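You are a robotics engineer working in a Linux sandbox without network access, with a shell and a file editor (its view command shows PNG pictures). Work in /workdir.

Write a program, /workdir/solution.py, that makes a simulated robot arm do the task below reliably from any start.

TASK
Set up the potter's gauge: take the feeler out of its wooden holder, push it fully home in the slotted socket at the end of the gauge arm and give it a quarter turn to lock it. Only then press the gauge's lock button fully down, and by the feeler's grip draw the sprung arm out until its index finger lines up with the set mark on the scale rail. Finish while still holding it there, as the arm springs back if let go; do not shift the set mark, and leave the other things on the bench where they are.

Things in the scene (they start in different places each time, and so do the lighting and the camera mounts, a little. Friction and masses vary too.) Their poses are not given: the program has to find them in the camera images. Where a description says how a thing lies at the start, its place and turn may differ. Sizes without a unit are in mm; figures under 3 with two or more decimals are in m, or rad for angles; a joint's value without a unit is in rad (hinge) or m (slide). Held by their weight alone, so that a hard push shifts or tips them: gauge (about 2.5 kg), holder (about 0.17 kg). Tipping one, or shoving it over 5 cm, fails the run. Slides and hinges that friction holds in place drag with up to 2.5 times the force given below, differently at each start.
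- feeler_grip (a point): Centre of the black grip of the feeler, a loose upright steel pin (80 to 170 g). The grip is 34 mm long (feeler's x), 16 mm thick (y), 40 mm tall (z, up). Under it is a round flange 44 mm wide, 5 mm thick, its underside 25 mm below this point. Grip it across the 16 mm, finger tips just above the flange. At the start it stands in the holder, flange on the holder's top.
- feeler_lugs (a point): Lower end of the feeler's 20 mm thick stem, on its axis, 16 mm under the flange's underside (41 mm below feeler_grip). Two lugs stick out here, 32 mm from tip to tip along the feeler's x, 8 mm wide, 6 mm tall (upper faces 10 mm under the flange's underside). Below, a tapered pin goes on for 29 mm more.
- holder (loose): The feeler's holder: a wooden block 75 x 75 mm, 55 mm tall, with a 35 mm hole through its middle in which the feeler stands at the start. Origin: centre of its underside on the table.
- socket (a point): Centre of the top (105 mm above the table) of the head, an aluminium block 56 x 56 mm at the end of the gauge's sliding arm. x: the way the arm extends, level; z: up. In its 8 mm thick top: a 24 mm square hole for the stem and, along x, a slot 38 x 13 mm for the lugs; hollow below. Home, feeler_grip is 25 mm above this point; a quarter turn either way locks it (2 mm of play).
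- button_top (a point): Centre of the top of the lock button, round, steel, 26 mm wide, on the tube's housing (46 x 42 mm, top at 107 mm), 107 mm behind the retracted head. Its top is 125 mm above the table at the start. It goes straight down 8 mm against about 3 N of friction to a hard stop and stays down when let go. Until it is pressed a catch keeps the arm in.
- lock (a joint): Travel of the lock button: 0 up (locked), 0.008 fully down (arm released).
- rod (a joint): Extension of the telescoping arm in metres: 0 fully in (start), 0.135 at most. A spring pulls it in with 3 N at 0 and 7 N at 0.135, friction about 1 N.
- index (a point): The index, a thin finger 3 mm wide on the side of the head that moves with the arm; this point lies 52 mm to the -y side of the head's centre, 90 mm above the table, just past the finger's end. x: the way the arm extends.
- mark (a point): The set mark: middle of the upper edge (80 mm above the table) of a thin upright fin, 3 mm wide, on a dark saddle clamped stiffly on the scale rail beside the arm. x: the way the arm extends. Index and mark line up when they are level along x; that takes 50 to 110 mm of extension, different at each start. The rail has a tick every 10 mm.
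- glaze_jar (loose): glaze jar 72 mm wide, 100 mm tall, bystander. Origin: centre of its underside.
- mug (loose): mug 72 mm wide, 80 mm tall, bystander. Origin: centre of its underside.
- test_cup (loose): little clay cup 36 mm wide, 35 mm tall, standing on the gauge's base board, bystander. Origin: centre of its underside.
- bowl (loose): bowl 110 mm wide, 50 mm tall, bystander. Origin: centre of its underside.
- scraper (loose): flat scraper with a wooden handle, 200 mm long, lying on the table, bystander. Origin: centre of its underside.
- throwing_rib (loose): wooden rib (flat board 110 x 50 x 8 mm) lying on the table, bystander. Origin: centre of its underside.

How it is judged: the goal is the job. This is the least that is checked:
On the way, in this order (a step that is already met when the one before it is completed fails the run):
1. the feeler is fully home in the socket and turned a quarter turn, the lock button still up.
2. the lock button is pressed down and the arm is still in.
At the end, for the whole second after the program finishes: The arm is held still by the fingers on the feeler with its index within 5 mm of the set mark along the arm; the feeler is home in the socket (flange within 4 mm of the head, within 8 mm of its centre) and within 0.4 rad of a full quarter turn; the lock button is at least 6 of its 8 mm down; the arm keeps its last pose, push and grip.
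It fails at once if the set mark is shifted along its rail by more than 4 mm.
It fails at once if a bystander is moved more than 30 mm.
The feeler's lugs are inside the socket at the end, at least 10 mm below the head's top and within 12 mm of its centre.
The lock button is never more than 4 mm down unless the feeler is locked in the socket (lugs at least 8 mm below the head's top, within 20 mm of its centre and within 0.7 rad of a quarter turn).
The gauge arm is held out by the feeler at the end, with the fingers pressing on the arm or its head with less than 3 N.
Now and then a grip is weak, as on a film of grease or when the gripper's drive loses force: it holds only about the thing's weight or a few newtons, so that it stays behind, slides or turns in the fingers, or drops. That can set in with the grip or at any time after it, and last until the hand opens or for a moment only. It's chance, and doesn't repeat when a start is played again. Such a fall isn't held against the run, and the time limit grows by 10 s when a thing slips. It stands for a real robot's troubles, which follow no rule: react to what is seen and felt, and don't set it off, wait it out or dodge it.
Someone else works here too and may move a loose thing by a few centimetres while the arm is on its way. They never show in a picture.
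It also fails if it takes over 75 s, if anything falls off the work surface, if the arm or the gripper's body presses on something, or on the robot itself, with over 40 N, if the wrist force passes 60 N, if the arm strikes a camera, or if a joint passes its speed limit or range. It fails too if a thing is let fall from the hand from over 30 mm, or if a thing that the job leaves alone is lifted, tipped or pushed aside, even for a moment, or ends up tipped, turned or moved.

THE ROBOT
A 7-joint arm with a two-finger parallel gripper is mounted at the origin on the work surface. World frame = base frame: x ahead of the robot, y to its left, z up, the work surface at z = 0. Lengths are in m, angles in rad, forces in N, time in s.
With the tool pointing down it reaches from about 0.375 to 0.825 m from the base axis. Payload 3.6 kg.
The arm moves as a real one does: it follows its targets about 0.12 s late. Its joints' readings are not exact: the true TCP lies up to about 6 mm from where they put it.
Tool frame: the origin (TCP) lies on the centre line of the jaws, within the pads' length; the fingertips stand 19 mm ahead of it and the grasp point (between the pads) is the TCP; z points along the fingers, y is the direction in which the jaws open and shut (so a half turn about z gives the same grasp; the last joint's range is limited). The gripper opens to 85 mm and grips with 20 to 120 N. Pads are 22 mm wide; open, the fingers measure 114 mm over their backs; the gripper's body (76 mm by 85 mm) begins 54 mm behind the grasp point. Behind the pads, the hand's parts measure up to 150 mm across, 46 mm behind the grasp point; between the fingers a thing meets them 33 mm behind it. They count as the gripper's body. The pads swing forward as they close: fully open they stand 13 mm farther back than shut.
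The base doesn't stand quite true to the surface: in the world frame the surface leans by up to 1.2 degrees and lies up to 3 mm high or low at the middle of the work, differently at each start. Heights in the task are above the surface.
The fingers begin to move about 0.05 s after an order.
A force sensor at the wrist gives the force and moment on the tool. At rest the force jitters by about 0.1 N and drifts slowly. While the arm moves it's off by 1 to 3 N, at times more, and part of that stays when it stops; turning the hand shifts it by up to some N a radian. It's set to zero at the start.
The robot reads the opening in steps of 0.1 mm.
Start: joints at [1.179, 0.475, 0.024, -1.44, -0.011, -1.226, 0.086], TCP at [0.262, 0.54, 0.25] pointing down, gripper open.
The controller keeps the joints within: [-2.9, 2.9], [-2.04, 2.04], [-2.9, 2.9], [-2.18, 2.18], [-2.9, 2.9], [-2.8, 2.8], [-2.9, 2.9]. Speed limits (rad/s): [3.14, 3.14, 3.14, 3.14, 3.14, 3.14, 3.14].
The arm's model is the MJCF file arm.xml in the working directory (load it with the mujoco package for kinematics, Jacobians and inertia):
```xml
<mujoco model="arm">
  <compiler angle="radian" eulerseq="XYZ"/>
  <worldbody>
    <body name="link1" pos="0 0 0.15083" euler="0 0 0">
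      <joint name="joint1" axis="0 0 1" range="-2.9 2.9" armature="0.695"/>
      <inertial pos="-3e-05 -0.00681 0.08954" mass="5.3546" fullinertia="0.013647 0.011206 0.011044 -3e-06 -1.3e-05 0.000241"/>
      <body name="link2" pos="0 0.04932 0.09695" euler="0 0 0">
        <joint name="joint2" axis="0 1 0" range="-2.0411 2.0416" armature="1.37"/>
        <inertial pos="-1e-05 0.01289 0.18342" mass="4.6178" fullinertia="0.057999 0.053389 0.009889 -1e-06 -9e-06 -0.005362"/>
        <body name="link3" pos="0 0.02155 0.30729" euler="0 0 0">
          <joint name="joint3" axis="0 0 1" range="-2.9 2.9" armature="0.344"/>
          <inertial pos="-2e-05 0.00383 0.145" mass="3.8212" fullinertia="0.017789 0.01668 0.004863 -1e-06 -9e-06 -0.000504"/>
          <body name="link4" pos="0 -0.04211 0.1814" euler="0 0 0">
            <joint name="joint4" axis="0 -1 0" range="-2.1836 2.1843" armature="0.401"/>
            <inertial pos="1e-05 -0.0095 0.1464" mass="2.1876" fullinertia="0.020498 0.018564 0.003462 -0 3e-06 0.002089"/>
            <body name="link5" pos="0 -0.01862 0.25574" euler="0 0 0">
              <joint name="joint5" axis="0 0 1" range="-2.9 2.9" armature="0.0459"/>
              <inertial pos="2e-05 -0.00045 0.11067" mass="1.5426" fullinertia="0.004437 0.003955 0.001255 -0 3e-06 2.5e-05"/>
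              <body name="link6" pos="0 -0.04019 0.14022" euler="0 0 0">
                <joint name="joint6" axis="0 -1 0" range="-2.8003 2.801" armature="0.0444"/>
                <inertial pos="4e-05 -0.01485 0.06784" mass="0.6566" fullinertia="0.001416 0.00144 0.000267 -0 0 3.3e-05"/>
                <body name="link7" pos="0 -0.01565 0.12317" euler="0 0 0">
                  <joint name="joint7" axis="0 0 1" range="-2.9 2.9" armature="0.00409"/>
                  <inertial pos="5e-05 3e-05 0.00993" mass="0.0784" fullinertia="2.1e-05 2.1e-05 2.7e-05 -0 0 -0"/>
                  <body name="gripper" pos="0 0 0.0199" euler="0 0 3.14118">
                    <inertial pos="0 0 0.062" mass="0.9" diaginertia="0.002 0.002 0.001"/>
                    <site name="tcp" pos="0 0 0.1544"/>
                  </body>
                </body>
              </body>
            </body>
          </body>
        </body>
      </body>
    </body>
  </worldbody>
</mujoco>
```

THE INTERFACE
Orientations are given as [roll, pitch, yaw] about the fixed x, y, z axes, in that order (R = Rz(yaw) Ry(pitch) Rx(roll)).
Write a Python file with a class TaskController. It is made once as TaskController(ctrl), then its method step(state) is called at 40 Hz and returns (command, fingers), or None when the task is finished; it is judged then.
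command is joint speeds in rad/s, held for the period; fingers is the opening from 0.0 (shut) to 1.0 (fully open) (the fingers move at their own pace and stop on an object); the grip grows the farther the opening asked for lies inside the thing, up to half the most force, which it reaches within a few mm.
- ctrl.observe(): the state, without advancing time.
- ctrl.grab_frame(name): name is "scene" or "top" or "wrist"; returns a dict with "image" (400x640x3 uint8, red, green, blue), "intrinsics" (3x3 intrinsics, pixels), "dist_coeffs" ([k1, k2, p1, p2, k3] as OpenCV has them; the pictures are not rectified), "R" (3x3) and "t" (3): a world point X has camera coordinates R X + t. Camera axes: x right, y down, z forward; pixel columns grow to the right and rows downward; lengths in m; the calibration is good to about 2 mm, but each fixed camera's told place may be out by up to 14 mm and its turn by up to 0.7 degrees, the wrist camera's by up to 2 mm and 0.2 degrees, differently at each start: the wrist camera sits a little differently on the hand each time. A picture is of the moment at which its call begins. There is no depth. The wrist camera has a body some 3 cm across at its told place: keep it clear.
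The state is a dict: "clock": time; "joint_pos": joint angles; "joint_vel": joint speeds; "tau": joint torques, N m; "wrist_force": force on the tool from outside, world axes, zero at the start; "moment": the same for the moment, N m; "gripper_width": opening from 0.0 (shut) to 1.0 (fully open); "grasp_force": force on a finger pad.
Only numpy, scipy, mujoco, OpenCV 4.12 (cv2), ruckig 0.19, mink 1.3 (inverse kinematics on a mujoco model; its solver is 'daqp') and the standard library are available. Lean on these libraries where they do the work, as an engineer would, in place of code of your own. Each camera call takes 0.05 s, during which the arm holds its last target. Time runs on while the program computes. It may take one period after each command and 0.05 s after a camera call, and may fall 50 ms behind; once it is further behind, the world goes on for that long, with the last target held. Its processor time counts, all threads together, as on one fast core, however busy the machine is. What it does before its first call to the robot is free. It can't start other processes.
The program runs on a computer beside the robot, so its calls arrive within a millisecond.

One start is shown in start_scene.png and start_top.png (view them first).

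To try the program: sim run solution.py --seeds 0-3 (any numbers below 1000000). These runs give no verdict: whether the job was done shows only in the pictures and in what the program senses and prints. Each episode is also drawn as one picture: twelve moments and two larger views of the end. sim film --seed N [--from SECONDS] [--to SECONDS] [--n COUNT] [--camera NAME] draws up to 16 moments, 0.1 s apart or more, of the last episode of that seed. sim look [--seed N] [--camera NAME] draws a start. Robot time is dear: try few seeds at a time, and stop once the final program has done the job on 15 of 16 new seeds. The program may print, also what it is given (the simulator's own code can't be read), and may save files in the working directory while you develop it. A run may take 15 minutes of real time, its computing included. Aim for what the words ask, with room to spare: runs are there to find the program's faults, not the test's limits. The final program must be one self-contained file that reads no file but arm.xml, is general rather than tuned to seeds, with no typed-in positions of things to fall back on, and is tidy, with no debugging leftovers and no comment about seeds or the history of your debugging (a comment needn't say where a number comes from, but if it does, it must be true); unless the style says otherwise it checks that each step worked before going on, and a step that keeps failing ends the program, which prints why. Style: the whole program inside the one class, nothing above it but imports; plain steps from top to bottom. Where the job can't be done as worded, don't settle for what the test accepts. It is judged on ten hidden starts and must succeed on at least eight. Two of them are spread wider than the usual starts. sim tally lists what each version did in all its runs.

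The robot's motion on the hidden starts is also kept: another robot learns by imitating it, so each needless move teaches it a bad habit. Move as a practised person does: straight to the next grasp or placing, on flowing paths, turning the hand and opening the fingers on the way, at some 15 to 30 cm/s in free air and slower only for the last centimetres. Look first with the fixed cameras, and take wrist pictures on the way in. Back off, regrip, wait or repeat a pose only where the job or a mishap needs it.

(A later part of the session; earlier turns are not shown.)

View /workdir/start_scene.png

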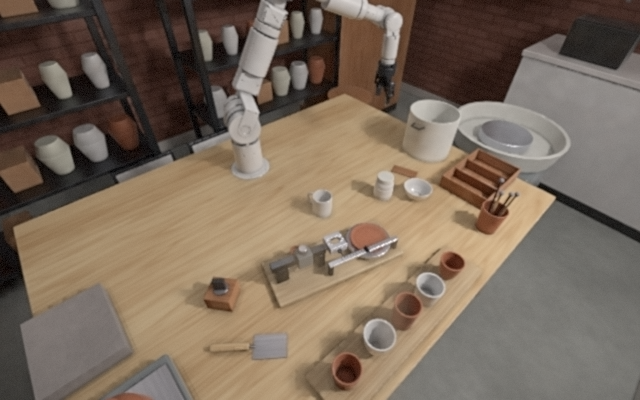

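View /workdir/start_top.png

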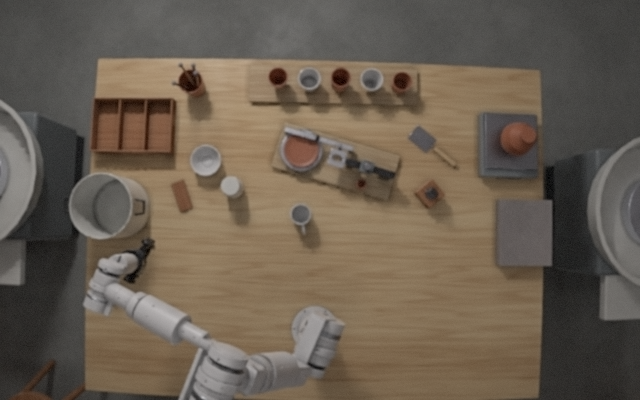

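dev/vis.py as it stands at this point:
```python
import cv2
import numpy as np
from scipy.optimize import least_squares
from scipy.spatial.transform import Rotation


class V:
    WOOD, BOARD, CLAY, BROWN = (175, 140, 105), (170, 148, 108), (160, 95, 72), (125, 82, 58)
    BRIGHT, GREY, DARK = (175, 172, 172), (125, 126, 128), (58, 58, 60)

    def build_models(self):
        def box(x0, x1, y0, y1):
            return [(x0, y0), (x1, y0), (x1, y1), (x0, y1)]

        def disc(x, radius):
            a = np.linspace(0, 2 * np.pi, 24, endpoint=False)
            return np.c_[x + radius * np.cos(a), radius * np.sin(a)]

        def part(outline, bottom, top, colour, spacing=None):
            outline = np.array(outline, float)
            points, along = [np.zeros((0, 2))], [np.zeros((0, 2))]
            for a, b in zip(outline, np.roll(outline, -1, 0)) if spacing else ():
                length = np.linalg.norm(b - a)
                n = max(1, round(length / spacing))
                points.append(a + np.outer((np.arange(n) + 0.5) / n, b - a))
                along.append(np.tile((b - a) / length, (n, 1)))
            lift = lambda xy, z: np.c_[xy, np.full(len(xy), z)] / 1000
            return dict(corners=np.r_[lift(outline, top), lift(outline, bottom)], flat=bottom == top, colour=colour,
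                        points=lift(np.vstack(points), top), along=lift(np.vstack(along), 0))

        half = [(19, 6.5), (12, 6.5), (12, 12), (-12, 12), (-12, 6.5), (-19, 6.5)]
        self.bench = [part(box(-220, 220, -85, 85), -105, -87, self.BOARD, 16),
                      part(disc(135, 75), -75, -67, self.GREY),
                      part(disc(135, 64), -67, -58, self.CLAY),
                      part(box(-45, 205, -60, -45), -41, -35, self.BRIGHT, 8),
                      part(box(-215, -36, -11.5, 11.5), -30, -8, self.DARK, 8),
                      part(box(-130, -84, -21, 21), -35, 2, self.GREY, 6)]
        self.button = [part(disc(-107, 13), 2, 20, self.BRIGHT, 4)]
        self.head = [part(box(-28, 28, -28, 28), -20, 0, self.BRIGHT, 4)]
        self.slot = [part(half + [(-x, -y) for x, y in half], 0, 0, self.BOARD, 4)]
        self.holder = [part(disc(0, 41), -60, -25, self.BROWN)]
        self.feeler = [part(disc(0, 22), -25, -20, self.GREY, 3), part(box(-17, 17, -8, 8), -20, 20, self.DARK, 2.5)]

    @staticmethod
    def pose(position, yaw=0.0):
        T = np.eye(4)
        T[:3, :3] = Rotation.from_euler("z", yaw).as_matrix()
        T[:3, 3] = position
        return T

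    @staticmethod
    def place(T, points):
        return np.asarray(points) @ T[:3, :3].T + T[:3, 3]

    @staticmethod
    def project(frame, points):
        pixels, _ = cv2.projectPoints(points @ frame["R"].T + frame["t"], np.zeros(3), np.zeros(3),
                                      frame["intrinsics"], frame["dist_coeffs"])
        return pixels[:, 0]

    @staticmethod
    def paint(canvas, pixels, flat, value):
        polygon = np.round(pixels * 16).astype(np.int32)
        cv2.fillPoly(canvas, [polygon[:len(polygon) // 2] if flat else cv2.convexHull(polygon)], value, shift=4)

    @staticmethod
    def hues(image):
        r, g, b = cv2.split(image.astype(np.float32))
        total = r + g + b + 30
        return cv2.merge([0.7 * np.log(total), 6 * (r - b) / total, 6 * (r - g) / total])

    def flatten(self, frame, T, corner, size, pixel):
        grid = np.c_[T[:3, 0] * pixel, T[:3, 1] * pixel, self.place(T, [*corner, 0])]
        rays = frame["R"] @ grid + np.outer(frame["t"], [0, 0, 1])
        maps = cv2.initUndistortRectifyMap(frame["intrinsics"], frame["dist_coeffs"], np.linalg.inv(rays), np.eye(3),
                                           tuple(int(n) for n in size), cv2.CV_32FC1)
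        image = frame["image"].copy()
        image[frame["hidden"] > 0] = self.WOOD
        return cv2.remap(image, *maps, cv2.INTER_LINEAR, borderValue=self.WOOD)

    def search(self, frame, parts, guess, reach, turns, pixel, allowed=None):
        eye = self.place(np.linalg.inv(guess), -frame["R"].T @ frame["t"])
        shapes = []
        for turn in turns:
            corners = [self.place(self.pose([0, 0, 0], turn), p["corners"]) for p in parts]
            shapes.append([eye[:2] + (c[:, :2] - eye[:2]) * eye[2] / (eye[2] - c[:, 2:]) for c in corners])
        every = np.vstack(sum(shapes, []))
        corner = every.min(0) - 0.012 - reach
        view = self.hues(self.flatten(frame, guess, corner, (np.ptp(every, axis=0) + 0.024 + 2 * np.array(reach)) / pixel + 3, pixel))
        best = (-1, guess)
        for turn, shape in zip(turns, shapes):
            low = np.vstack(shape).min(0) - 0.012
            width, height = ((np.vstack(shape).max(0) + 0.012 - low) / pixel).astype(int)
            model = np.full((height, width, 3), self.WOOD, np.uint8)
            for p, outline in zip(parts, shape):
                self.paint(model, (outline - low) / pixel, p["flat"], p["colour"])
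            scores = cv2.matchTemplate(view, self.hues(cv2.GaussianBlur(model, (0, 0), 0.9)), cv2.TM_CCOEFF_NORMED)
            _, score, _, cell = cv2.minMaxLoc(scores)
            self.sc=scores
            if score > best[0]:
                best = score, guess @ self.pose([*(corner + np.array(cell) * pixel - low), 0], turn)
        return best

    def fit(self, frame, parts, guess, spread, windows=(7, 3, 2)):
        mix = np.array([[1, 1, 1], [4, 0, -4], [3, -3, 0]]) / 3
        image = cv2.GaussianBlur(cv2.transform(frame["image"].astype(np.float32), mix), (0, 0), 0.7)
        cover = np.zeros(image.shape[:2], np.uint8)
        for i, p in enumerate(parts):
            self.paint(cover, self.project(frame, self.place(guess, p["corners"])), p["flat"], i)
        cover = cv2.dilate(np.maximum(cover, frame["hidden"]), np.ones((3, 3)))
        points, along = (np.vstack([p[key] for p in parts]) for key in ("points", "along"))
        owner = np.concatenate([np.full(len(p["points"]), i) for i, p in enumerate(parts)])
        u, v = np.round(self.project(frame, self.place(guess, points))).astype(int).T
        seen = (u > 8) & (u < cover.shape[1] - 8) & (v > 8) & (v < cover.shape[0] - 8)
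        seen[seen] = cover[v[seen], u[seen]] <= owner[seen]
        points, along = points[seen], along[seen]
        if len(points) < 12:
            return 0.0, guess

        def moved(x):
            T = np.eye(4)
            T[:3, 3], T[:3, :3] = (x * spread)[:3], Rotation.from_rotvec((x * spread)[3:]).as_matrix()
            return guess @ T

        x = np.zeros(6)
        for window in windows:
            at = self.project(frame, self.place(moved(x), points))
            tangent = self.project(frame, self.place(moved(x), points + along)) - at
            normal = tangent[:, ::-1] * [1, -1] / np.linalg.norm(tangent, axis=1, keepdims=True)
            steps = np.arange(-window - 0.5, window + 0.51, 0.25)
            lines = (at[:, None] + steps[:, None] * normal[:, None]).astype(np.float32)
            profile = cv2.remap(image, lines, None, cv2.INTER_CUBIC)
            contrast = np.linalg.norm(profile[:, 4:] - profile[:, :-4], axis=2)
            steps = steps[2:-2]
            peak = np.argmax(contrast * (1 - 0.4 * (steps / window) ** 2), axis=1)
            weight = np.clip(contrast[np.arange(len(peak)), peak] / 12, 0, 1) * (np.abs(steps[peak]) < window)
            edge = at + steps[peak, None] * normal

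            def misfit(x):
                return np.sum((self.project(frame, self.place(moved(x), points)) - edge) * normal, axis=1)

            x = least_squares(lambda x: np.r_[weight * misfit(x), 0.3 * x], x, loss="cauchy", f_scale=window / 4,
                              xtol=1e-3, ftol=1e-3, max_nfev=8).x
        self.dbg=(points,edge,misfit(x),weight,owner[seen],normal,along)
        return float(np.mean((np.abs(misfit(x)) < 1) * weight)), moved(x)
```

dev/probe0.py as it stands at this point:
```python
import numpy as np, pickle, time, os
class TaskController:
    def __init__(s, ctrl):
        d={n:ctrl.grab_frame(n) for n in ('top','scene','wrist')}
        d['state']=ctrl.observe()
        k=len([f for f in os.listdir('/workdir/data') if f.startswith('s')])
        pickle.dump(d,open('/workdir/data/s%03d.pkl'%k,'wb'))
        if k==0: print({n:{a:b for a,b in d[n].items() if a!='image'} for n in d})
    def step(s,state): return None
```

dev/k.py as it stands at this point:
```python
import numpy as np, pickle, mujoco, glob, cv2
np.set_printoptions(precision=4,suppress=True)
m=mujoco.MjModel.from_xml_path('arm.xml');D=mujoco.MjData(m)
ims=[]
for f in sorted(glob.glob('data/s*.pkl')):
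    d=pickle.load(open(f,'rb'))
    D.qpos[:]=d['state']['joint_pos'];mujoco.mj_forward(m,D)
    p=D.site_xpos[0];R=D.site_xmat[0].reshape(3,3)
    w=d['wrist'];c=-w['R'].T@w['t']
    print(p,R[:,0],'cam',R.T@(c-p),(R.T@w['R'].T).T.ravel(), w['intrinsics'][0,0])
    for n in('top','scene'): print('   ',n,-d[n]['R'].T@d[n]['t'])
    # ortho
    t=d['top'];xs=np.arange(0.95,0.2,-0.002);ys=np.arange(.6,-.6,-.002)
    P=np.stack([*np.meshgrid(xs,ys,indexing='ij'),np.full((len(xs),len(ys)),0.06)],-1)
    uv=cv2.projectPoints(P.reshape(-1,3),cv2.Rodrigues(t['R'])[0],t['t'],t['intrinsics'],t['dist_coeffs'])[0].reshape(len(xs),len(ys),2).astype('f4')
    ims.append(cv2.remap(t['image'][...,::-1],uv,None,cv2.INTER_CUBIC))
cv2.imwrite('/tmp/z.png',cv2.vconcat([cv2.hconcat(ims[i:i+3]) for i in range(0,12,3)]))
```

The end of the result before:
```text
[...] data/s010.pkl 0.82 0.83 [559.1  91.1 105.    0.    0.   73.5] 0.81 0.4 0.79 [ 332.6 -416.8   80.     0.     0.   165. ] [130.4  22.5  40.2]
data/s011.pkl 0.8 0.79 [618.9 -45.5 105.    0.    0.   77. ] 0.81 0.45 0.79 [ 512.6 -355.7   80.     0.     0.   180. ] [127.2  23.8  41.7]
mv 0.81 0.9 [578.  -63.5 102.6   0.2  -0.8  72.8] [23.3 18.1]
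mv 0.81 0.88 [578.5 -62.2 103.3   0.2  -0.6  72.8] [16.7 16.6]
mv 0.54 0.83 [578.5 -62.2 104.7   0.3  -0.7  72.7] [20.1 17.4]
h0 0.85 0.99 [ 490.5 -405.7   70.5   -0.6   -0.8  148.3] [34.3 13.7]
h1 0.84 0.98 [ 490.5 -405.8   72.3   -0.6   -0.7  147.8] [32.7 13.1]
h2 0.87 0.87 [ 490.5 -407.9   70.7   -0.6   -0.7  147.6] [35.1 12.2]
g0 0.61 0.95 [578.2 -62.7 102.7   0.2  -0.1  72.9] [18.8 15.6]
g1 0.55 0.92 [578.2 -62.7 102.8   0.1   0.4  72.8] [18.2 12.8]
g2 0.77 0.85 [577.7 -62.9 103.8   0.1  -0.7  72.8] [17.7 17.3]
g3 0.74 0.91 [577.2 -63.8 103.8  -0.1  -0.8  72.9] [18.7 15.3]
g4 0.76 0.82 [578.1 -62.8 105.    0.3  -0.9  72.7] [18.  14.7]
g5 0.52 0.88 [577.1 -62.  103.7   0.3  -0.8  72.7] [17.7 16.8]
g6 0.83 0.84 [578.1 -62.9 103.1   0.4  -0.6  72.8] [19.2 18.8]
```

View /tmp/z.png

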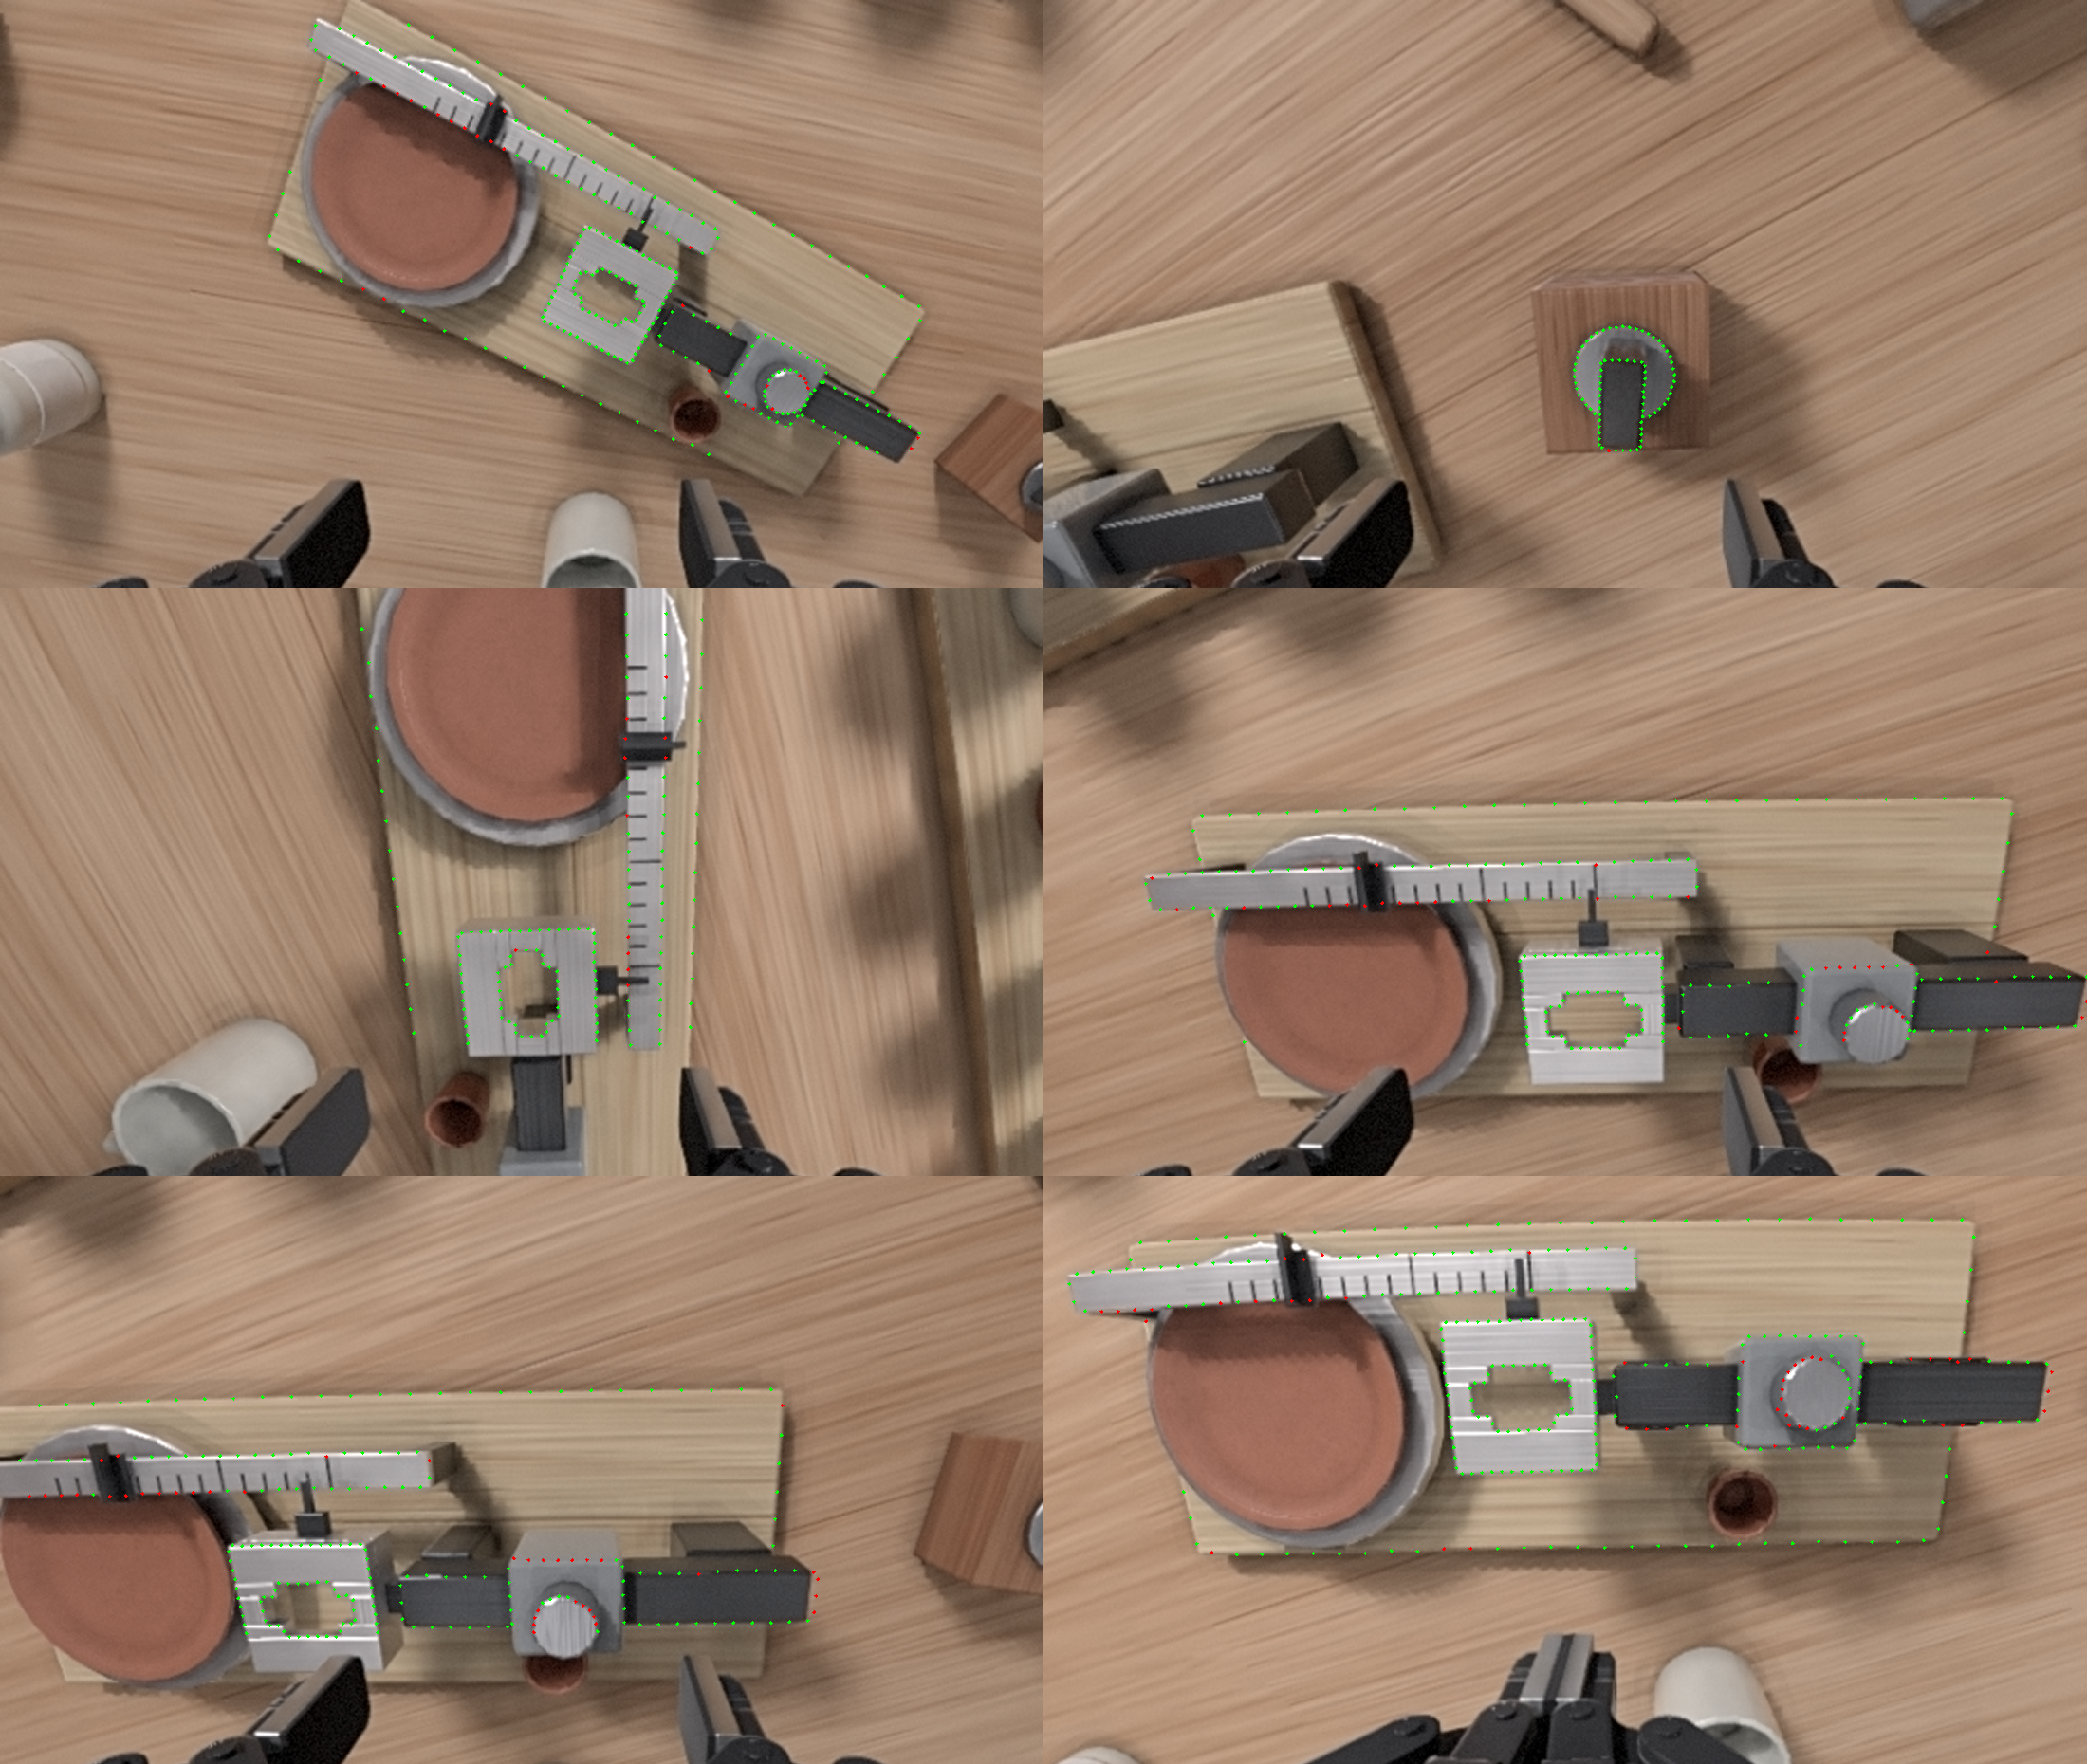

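```bash
cd /workdir; cat > dev/head.py <<'E'
import cv2
import mink
import mujoco
import numpy as np
from ruckig import InputParameter, OutputParameter, Ruckig, Synchronization
from scipy.optimize import least_squares
from scipy.spatial.transform import Rotation


class TaskController:
    DT = 0.025
    LAG = 0.115
    DOWN = np.diag([1.0, -1, -1, 1])
    WOOD, BOARD, CLAY, BROWN = (175, 140, 105), (170, 148, 108), (160, 95, 72), (125, 82, 58)
    BRIGHT, GREY, DARK = (175, 172, 172), (125, 126, 128), (58, 58, 60)

    def __init__(self, ctrl):
        cv2.setNumThreads(1)
        self.ctrl = ctrl
        self.build_models()
        self.build_arm()
        self.start_arm(ctrl.observe())
        self.job = self.run()

    def step(self, state):
        self.sense(state)
        try:
            next(self.job)
        except StopIteration:
            return None
        except RuntimeError as why:
            print("Stopped:", why)
            return None
        return self.drive(), self.opening / 0.085

    def run(self):
        self.survey()
        yield from self.pick()
        yield from self.carry()
        yield from self.insert()
        yield from self.turn()
        yield from self.press()
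        yield from self.regrip()
        yield from self.draw()

    def survey(self):
        frame = self.picture("top")
        _, rough = self.search(frame, self.gauge_parts, self.pose([0.58, 0, 0.105]), (0.25, 0.4), range(0, 360, 8), 0.007)
        score, self.gauge = self.search(frame, self.gauge_parts, rough, 0.015, np.arange(-6, 7, 1.5), 0.003)
        _, rough = self.search(frame, self.holder + self.feeler_parts, self.pose([0.5, 0, 0.08]), (0.3, 0.6), range(0, 180, 45), 0.004)
        score, self.feeler = self.search(frame, self.holder + self.feeler_parts, rough, 0.012, range(-90, 90, 15), 0.002)
        self.marks = []

    def grip_pose(self, feeler, near, above=0.0):
        yaw = self.yaw(feeler)
        yaw += np.pi * round((near - yaw) / np.pi)
        return self.pose(feeler[:3, 3] + [0, 0, 0.004 + above], yaw) @ self.DOWN

    def look_at_feeler(self, turns):
        frame = self.picture("wrist")
        score, rough = self.search(frame, self.holder + self.feeler_parts, self.feeler, 0.06, turns, 0.002)
        match, found = self.fit(frame, self.feeler_parts, rough, [0.01, 0.01, 0.005, 0.003, 0.003, 0.2], (5, 3, 2))
        if score > 0.5 and match > 0.6:
            self.feeler = self.pose(found[:3, 3], self.yaw(found))
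            return True
        return False

    def look_at_gauge(self, frame, wide):
        rough = self.search(frame, self.gauge_parts, self.gauge, 0.06, range(-9, 10, 3), 0.003)[1] if wide else self.gauge
        match, found = self.fit(frame, self.gauge_parts, rough, [0.01, 0.01, 0.005, 0.005, 0.005, 0.05])
        if match > 0.6:
            self.gauge = found
            self.marks.append(self.find_mark(frame, found))
        return match > 0.6

    def look_in_hand(self, frame):
        bare = dict(frame, hidden=frame["fingers"])
        match, found = self.fit(bare, self.feeler_parts[:1], frame["hand"] @ self.hold, [0.005, 0.003, 0.005, 0.001, 0.001, 0.001], (6, 3, 2))
        if match > 0.6:
            self.hold = np.linalg.inv(frame["hand"]) @ found

    def pick(self):
        here, there = self.hand[:2, 3], self.feeler[:2, 3]
        near = (self.yaw(self.hand) + np.arctan2(there[1], there[0])) / 2
        hover = self.grip_pose(self.feeler, near, 0.10)
        middle = (here + there) / 2
        self.opening = 0.055
        if np.linalg.norm(middle) < 0.47:
            via = hover.copy()
            via[:2, 3] = middle * 0.5 / np.linalg.norm(middle)
            via[2, 3] = 0.23
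            self.aim(via, rise=0.03)
            yield from self.until(lambda: self.way() < 0.15)
        self.aim(hover, rise=0.05)
        yield from self.until(lambda: self.way() < 0.10)
        self.look_at_feeler(range(-90, 90, 15))
        self.aim(self.grip_pose(self.feeler, self.yaw(hover), 0.06), rise=0.1)
        yield from self.until(lambda: self.way() < 0.01 and self.swing() < 0.2)
        self.look_at_feeler(range(-15, 16, 15))
        grip = self.grip_pose(self.feeler, self.yaw(self.goal))
        self.aim(grip, rise=0.1)
        yield from self.until(self.settled)
        yield from self.close()
        self.hold = np.linalg.inv(self.hand) @ self.pose(self.feeler[:3, 3], self.yaw(grip))

    def close(self):
        self.opening = 0
        yield from self.until(lambda: self.state["grasp_force"] > 20 or self.width < 0.01, 2)
        yield from self.pause(0.1)

    def seat(self, yaw, above=0.0):
        """Hand pose that puts the held feeler over the socket."""
        return self.gauge @ self.pose([0, 0, 0.025 + above], yaw) @ np.linalg.inv(self.hold)

    def carry(self):
        start = self.goal.copy()
        self.aim(self.pose([0, 0, 0.23 - start[2, 3]]) @ start)
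        yield from self.until(lambda: self.planned[2] > 0.17)
        self.final = -np.pi / 2
        self.entry = min((0, -np.pi), key=lambda a: abs(self.yaw(self.gauge) + a - self.yaw(start)))
        self.aim(self.seat(self.entry, 0.095))
        yield from self.until(lambda: self.way() < 0.11)
        frame = self.picture("wrist", holding=True)
        self.look_in_hand(frame)
        self.look_at_gauge(frame, True)
        self.aim(self.seat(self.entry, 0.095))
        yield from self.until(lambda: self.way() < 0.04)
        self.aim(self.seat(self.entry, 0.065), rise=0.1)
        yield from self.until(lambda: self.way() < 0.003 and self.swing() < 0.05)
        frame = self.picture("wrist", holding=True)
        self.look_in_hand(frame)
        self.look_at_gauge(frame, False)

    def insert(self):
        self.aim(self.seat(self.entry, 0.02), rise=0.05)
        yield from self.until(lambda: self.hand[2, 3] < self.seat(self.entry, 0.052)[2, 3])
        self.tare()
        self.soft = np.diag([1.0, 1, 0])
        yield from self.until(lambda: self.force[2] > 8 or self.planned[2] < self.seat(self.entry, 0.03)[2, 3])
        self.aim_height(self.seat(self.entry, -0.006)[2, 3], 0.025)
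        yield from self.until(lambda: self.force[2] > 5 or self.settled())
        self.aim_height(self.hand[2, 3], 0.05)
        yield from self.until(self.settled)

    def turn(self):
        feeler = self.goal @ self.hold
        self.soft = np.eye(3)
        self.aim(feeler @ self.pose([0, 0, 0], self.final - self.entry) @ np.linalg.inv(self.hold))
        yield from self.until(self.settled)
        self.soft = None
        self.home = self.goal.copy()

    def press(self):
        self.opening = 0.04
        yield from self.until(lambda: self.width > 0.024, 2)
        self.aim_height(self.home[2, 3] + 0.055, 0.2)
        yield from self.until(lambda: self.planned[2] > self.home[2, 3] + 0.035)
        button = lambda above: self.gauge @ self.pose([-0.107, 0, 0.039 + above], self.final) @ self.DOWN
        self.aim(button(0.045))
        yield from self.until(lambda: self.way() < 0.09)
        frame = self.picture("wrist")
        self.opening = 0
        yield from self.until(lambda: self.way() < 0.03)
        self.aim(button(0.002), rise=0.1)
        yield from self.until(lambda: self.planned[2] < button(0.012)[2, 3])
        self.tare()
        self.soft = np.zeros((3, 3))
        self.aim_height(button(-0.014)[2, 3], 0.02)
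        yield from self.until(lambda: self.force[2] > 14 or self.settled())
        self.aim(button(0.045))
        yield from self.until(lambda: self.planned[2] > button(0.02)[2, 3])
        self.soft = None

    def regrip(self):
        self.opening = 0.045
        self.aim(self.pose([0, 0, 0.055]) @ self.home)
        yield from self.until(lambda: self.way() < 0.03)
        frame = self.picture("wrist")
        yield from self.until(lambda: self.way() < 0.008)
        self.aim(self.home, rise=0.1)
        yield from self.until(self.settled)
        self.tare()
        self.soft = np.zeros((3, 3))
        yield from self.close()

    def draw(self):
        along = self.gauge[:3, 0]
        self.soft = np.eye(3) - np.outer(along, along)
        self.aim(self.pose(along * (np.median(self.marks) + 0.002)) @ self.goal, speed=0.1)
        yield from self.until(self.settled)
        frame = self.picture("wrist", holding=True)
        yield from self.pause(1)

    # Motion

    def build_arm(self):
        model = mujoco.MjModel.from_xml_path("arm.xml")
        self.measured, self.reference = mink.Configuration(model), mink.Configuration(model)
        self.tool_task = mink.FrameTask("tcp", "site", position_cost=1.0, orientation_cost=0.5)
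        self.elbow_task = mink.PostureTask(model, cost=[0, 0, 0.1, 0, 0, 0, 0], gain=0.05)
        self.elbow_task.set_target(np.zeros(7))
        self.limits = [mink.ConfigurationLimit(model, min_distance_from_limits=0.03),
                       mink.VelocityLimit(model, {f"joint{i + 1}": 2.2 for i in range(7)})]
        self.level, self.lift = [(Ruckig(n, self.DT), InputParameter(n), OutputParameter(n)) for n in (5, 1)]
        self.level[1].synchronization = Synchronization.Phase
        self.level[1].max_acceleration, self.level[1].max_jerk = [0.7, 0.7, 3, 3, 4], [5, 5, 20, 20, 25]
        self.lift[1].max_acceleration, self.lift[1].max_jerk = [0.8], [8]

    def start_arm(self, state):
        self.reference.update(state["joint_pos"])
        self.trail = [(state["clock"], self.reference.q)]
        self.soft, self.opening = None, 0.085
        self.bias_sums = np.zeros((3, 4)) + np.eye(3, 4)
        self.zero = np.zeros(3)
        self.measured.update(state["joint_pos"])
        self.first_hand = self.measured.get_transform_frame_to_world("tcp", "site").as_matrix()
        self.recent = []
        self.sense(state)
        self.planned = self.coordinates(self.hand, self.yaw(self.hand))
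        self.level[1].current_position, self.lift[1].current_position = np.delete(self.planned, 2), self.planned[2:3]
        self.aim(self.hand)

    def coordinates(self, T, near):
        roll, pitch, yaw = Rotation.from_matrix((T @ self.DOWN)[:3, :3]).as_euler("xyz")
        return np.r_[T[:3, 3], roll, pitch, yaw]

    @staticmethod
    def hand_pose(x):
        T = np.eye(4)
        T[:3, 3], T[:3, :3] = x[:3], Rotation.from_euler("xyz", x[3:] + [np.pi, 0, 0]).as_matrix()
        return T

    @property
    def goal(self):
        return self.hand_pose(self.target)

    def aim(self, T, speed=0.28, rise=0.2):
        self.target = self.coordinates(T, self.planned[5])
        way = np.abs(self.target[:2] - self.planned[:2]) + 1e-6
        self.level[1].max_velocity = [*(speed * np.maximum(way / np.linalg.norm(way), 0.4)), 1, 1, 1.6]
        self.lift[1].max_velocity = [rise]

    def aim_height(self, z, rise):
        self.target[2] = z
        self.lift[1].max_velocity = [rise]

    def way(self):
        return np.linalg.norm(self.target[:2] - self.planned[:2])

    def swing(self):
        return np.abs(self.target[3:] - self.planned[3:]).max()

    def settled(self):
        return np.abs(self.target - self.planned).max() < 1e-5 and np.abs(self.state["joint_vel"]).max() < 0.03

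    def until(self, done, limit=8.0):
        end = self.state["clock"] + limit
        while not done():
            if self.state["clock"] > end:
                return False
            yield
        return True

    def pause(self, seconds):
        yield from self.until(lambda: False, seconds)

    def tare(self):
        self.zero = np.mean(self.recent, axis=0)
        self.force = self.recent[-1] - self.zero

    def sense(self, state):
        self.state, self.width = state, state["gripper_width"] * 0.085
        self.measured.update(state["joint_pos"])
        self.hand = self.measured.get_transform_frame_to_world("tcp", "site").as_matrix()
        turned = (self.hand - self.first_hand)[:3, :3]
        if self.soft is None:
            self.bias_sums += turned.T @ np.c_[turned, state["wrist_force"]]
        bias = turned @ np.linalg.solve(self.bias_sums[:, :3], self.bias_sums[:, 3])
        self.recent = self.recent[-5:] + [state["wrist_force"] - bias]
        self.force = np.mean(self.recent[-2:], axis=0) - self.zero

    def drive(self):
        if self.soft is not None:
            push = self.soft @ self.force
            give = np.clip(0.001 * (push - np.clip(push, -2.5, 2.5)), -0.015, 0.015) * self.DT
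            self.target[:3] += give
            self.planned[:3] += give
        for (planner, now, then), axes in ((self.level, [0, 1, 3, 4, 5]), (self.lift, [2])):
            now.current_position, now.target_position = self.planned[axes], self.target[axes]
            planner.update(now, then)
            then.pass_to_input(now)
            self.planned[axes] = then.new_position
        self.tool_task.set_target(mink.SE3.from_matrix(self.hand_pose(self.planned)))
        speeds = mink.solve_ik(self.reference, [self.tool_task, self.elbow_task], self.DT, "daqp", 1e-6, limits=self.limits)
        clock = self.state["clock"]
        self.trail = self.trail[-20:] + [(clock + 1e-4, self.reference.q)]
        self.reference.integrate_inplace(speeds, self.DT)
        self.trail.append((clock + self.DT, self.reference.q))
        if self.soft is None:
            times, angles = zip(*self.trail)
            expected = np.array([np.interp(clock - self.LAG, times, joint) for joint in np.transpose(angles)])
            speeds = speeds + 2.0 * np.clip(expected - self.state["joint_pos"], -0.005, 0.005)
        return speeds

    # Vision

    def picture(self, camera, holding=False):
        self.measured.update(self.ctrl.observe()["joint_pos"])
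        frame = dict(self.ctrl.grab_frame(camera))
        hand = frame["hand"] = self.measured.get_transform_frame_to_world("tcp", "site").as_matrix()
        frame["fingers"] = np.zeros(frame["image"].shape[:2], np.uint8)
        if camera == "wrist":
            gap, tip = self.width / 2, 0.021 - 0.013 * (self.width / 0.085) ** 2
            finger = [(0.013, gap - 0.001, tip), (0.013, gap + 0.011, tip), (0.013, gap - 0.001, -0.03), (0.02, gap + 0.035, -0.035)]
            body = [(0.02, 0.08, -0.03), (0.02, -0.08, -0.03), (0.038, 0.075, -0.055), (0.038, -0.075, -0.055)]
            for shape in (finger, np.multiply(finger, [1, -1, 1]), body):
                corners = np.r_[shape, np.multiply(shape, [-1, 1, 1])]
                self.paint(frame["fingers"], self.project(frame, self.place(hand, corners)), False, 255)
        frame["hidden"] = frame["fingers"].copy()
        for p in self.feeler_parts + self.stem if holding else ():
            self.paint(frame["hidden"], self.project(frame, self.place(hand @ self.hold, p["corners"] * 1.1)), False, 255)
        return frame

    def find_mark(self, frame, gauge):
        strip = self.flatten(frame, gauge @ self.pose([0, 0, -0.033]), (0.03, -0.058), (200, 12), 0.0005)
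        brightness = strip.mean(axis=(0, 2))
        darkest = np.argmin(np.convolve(brightness, np.hanning(32) ** 0.3, "valid"))
        return 0.03 + (darkest + 15.5) * 0.0005

    @staticmethod
    def yaw(T):
        return np.arctan2(T[1, 0], T[0, 0])

E
python - <<'E'
v=open('/workdir/dev/vis.py').read()
v=v[v.index('    def build_models'):]
v=v.replace("-215, -36","-212, -36").replace("self.feeler = [","self.stem = [part(disc(0, 10), -70, -25, self.GREY)]\n        self.feeler_parts = [").replace("self.pose([0, 0, 0], turn)","self.pose([0, 0, 0], turn)").replace("        shapes = []\n","        shapes, turns = [], np.radians(turns)\n").replace("            self.sc=scores\n","").replace("        self.holder = [","        self.gauge_parts = self.bench + self.head + self.slot + self.button\n        self.holder = [").replace("(x * spread)","(x * np.array(spread))")
v='\n'.join(l for l in v.split('\n') if 'self.dbg' not in l)
open('/workdir/solution.py','w').write(open('/workdir/dev/head.py').read()+v)
E
cat > dev/wrap.py <<'E'

import pickle, time, os
Base = TaskController
class TaskController(Base):
    def __init__(s, ctrl):
        s.L=[]; s.FR=[]; s.EV=[]; s.phase=''
        super().__init__(ctrl)
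    def chain(s):
        g=s.job; n=[]
        while g is not None and hasattr(g,'gi_code'):
            if g.gi_code.co_name not in('run','until','pause'): n.append(g.gi_code.co_name)
            g=g.gi_yieldfrom
        return '/'.join(n)
    def show(s,T): return np.round(np.r_[T[:3,3]*1000,Rotation.from_matrix(T[:3,:3]).as_euler('xyz',degrees=True)],1).tolist()
    def picture(s,*a,**k):
        f=super().picture(*a,**k); f['clock']=s.state['clock']; f['fits']=[]; f['cam']=a[0]; f['width']=s.width; s.FR.append(f); return f
    def fit(s,frame,parts,guess,*a,**k):
        r=super().fit(frame,parts,guess,*a,**k); frame['fits'].append(('fit',parts,guess,r,a,k)); return r
    def search(s,frame,parts,guess,*a,**k):
        r=super().search(frame,parts,guess,*a,**k); frame['fits'].append(('search',parts,guess,r,a,k)); return r
    def step(s,state):
        t=time.process_time()
        try: r=super().step(state)
        except Exception:
            import traceback; traceback.print_exc(); print(traceback.format_exc()); r=None
        s.L.append(dict(state,hand=s.hand,planned=s.planned.copy(),force=s.force.copy(),phase=s.chain(),opening=s.opening,cpu=time.process_time()-t,cmd=None if r is None else r[0],soft=s.soft is not None))
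        if r is None:
            k=len([f for f in os.listdir('/workdir/data') if f.startswith('r')])
            pickle.dump((s.L,s.FR),open('/workdir/data/r%03d.pkl'%k,'wb'))
            ph=[(l['phase'].split('/')[0],l['clock']) for l in s.L]
            print('r%03d'%k,' '.join('%s@%.1f'%p for i,p in enumerate(ph) if p[0] and (i==0 or p[0]!=ph[i-1][0])),'marks',np.round(np.array(getattr(s,'marks',[]))*1000,1))
        return r
E
cat > dev/go.sh <<'E'
cd /workdir; cat solution.py dev/wrap.py > dev/logged.py; sim run dev/logged.py --seeds $1
E
cat > dev/show.py <<'E'
import sys,pickle,numpy as np,cv2
sys.path.insert(0,'/workdir')
from solution import TaskController as C, Rotation
np.set_printoptions(precision=1,suppress=True,linewidth=200)
L,FR=pickle.load(open('/workdir/data/r%03d.pkl'%int(sys.argv[1]),'rb'))
def show(T): return np.r_[T[:3,3]*1000,Rotation.from_matrix(T[:3,:3]).as_euler('xyz',degrees=True)]
if len(sys.argv)>2:
    a,b,n=float(sys.argv[2]),float(sys.argv[3]),int(sys.argv[4])
    for l in [l for l in L if a<=l['clock']<=b][::n]:
        print('%.2f %-14s'%(l['clock'],l['phase']),l['hand'][:3,3]*1000,'e',(l['planned'][:3]-l['hand'][:3,3])*1000,'yaw %.2f'%C.yaw(l['hand']),'F',l['force'],'Mz %.2f w %.1f g %.0f cpu %.0f'%(l['moment'][2],l['gripper_width']*85,l['grasp_force'],l['cpu']*1000))
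    sys.exit()
ims=[]
for f in FR:
    im=cv2.resize(f['image'][...,::-1],None,fx=2,fy=2,interpolation=cv2.INTER_CUBIC)
    cs,_=cv2.findContours(cv2.resize(f['hidden'],None,fx=2,fy=2),cv2.RETR_LIST,cv2.CHAIN_APPROX_SIMPLE);cv2.drawContours(im,cs,-1,(255,128,0),1)
    print('%.2f'%f['clock'],f['cam'],show(f['hand']))
    for kind,parts,guess,r,*_ in f['fits']:
        print('     ',kind,len(parts),'%.2f'%r[0],show(r[1]),'in hand',show(np.linalg.inv(f['hand']@C.DOWN)@r[1]) if kind=='fit' and len(parts)<4 else '')
        if kind=='fit':
            for u in C.project(f,C.place(r[1],np.vstack([p['points'] for p in parts]))):
                if abs(u).max()<2000: cv2.circle(im,tuple(int(a) for a in (u*2+.5)*16),18,(0,255,0),-1,shift=4)
    cv2.putText(im,'%.2f'%f['clock'],(150,130),0,1,(255,255,255),2)
    if f['cam']=='wrist': ims.append(cv2.resize(im[80:760,130:1050],None,fx=.7,fy=.7,interpolation=cv2.INTER_AREA))
ims=ims[:12]
while len(ims)%3: ims.append(ims[0]*0)
cv2.imwrite('/tmp/z.png',cv2.vconcat([cv2.hconcat(ims[i:i+3]) for i in range(0,len(ims),3)]))
E
sh dev/go.sh 0-0; python dev/show.py 0
```

View /tmp/z.png

```text
seed 0: ran (20.77 s, 0.17 s of it while the program computed)
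  peaks (forces smoothed over 0.04 s; joint_speed as a share of its limit): {'wrist_N': 34.52, 'joint_speed': 0.51}
  printed:
    r000 pick@0.0 carry@5.6 insert@8.0 turn@10.8 press@12.5 regrip@15.5 draw@17.5 marks [54.2]
seed 0 drawn, picture: /workdir/pics/film_14_0.png
1 run
0.00 top [ 258.8  540.5  246.6 -179.9    0.3   64.5]
      search 9 0.80 [583.8 -57.3 105.    0.    0.   72. ] in hand 
      search 9 0.81 [580.2 -60.2 105.    0.    0.   72. ] in hand 
      search 3 0.76 [ 492. -396.   80.    0.    0.    0.] in hand 
      search 3 0.74 [ 490. -402.   80.    0.    0.  -30.] in hand 
3.64 wrist [ 476.1 -271.1  183.8 -179.9    0.1  -24.6]
      search 3 0.86 [ 491.  -404.2   80.     0.     0.   -30. ] in hand 
      fit 2 0.88 [ 490.2 -409.    69.5    1.5    0.2  -31.6] in hand [  70.4 -119.6 -114.1    1.5    0.1   -7. ]
4.12 wrist [ 482.6 -385.9  163.9  180.    -0.1  -29.3]
      search 3 0.86 [ 489.5 -406.2   69.5    0.     0.   -46.6] in hand 
      fit 2 0.98 [ 490.6 -405.8   71.7    0.6    0.8  -32.2] in hand [ 16.5 -13.4 -92.2   0.6   0.9  -2.9]
7.44 wrist [ 544.7 -194.4  229.9  180.     0.1  -77.9]
      fit 1 0.62 [ 545.1 -191.3  217.7    0.1    0.   -77.7] in hand [ -3.    1.1 -12.3   0.1  -0.    0.2]
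      search 9 0.32 [ 637.8 -137.6  105.     0.     0.    72. ] in hand 
      fit 9 0.20 [ 639.8 -137.1  102.6   -0.4   -0.5   71.4] in hand 
8.02 wrist [ 569.9  -70.8  231.3  179.8    0.  -104.4]
      fit 1 1.00 [ 569.7  -69.8  223.    -0.     0.  -104.3] in hand [-1.  -0.5 -8.3  0.1 -0.   0.2]
      fit 9 0.90 [577.3 -62.2 103.4   0.3  -0.5  72.6] in hand 
13.32 wrist [ 577.1  -67.4  185.  -179.5    0.1  -17.4]
16.04 wrist [ 563.3 -111.1  189.  -179.5   -0.   -17.4]
18.44 wrist [591.4 -18.6 132.1 179.9   0.5 -18. ]
```

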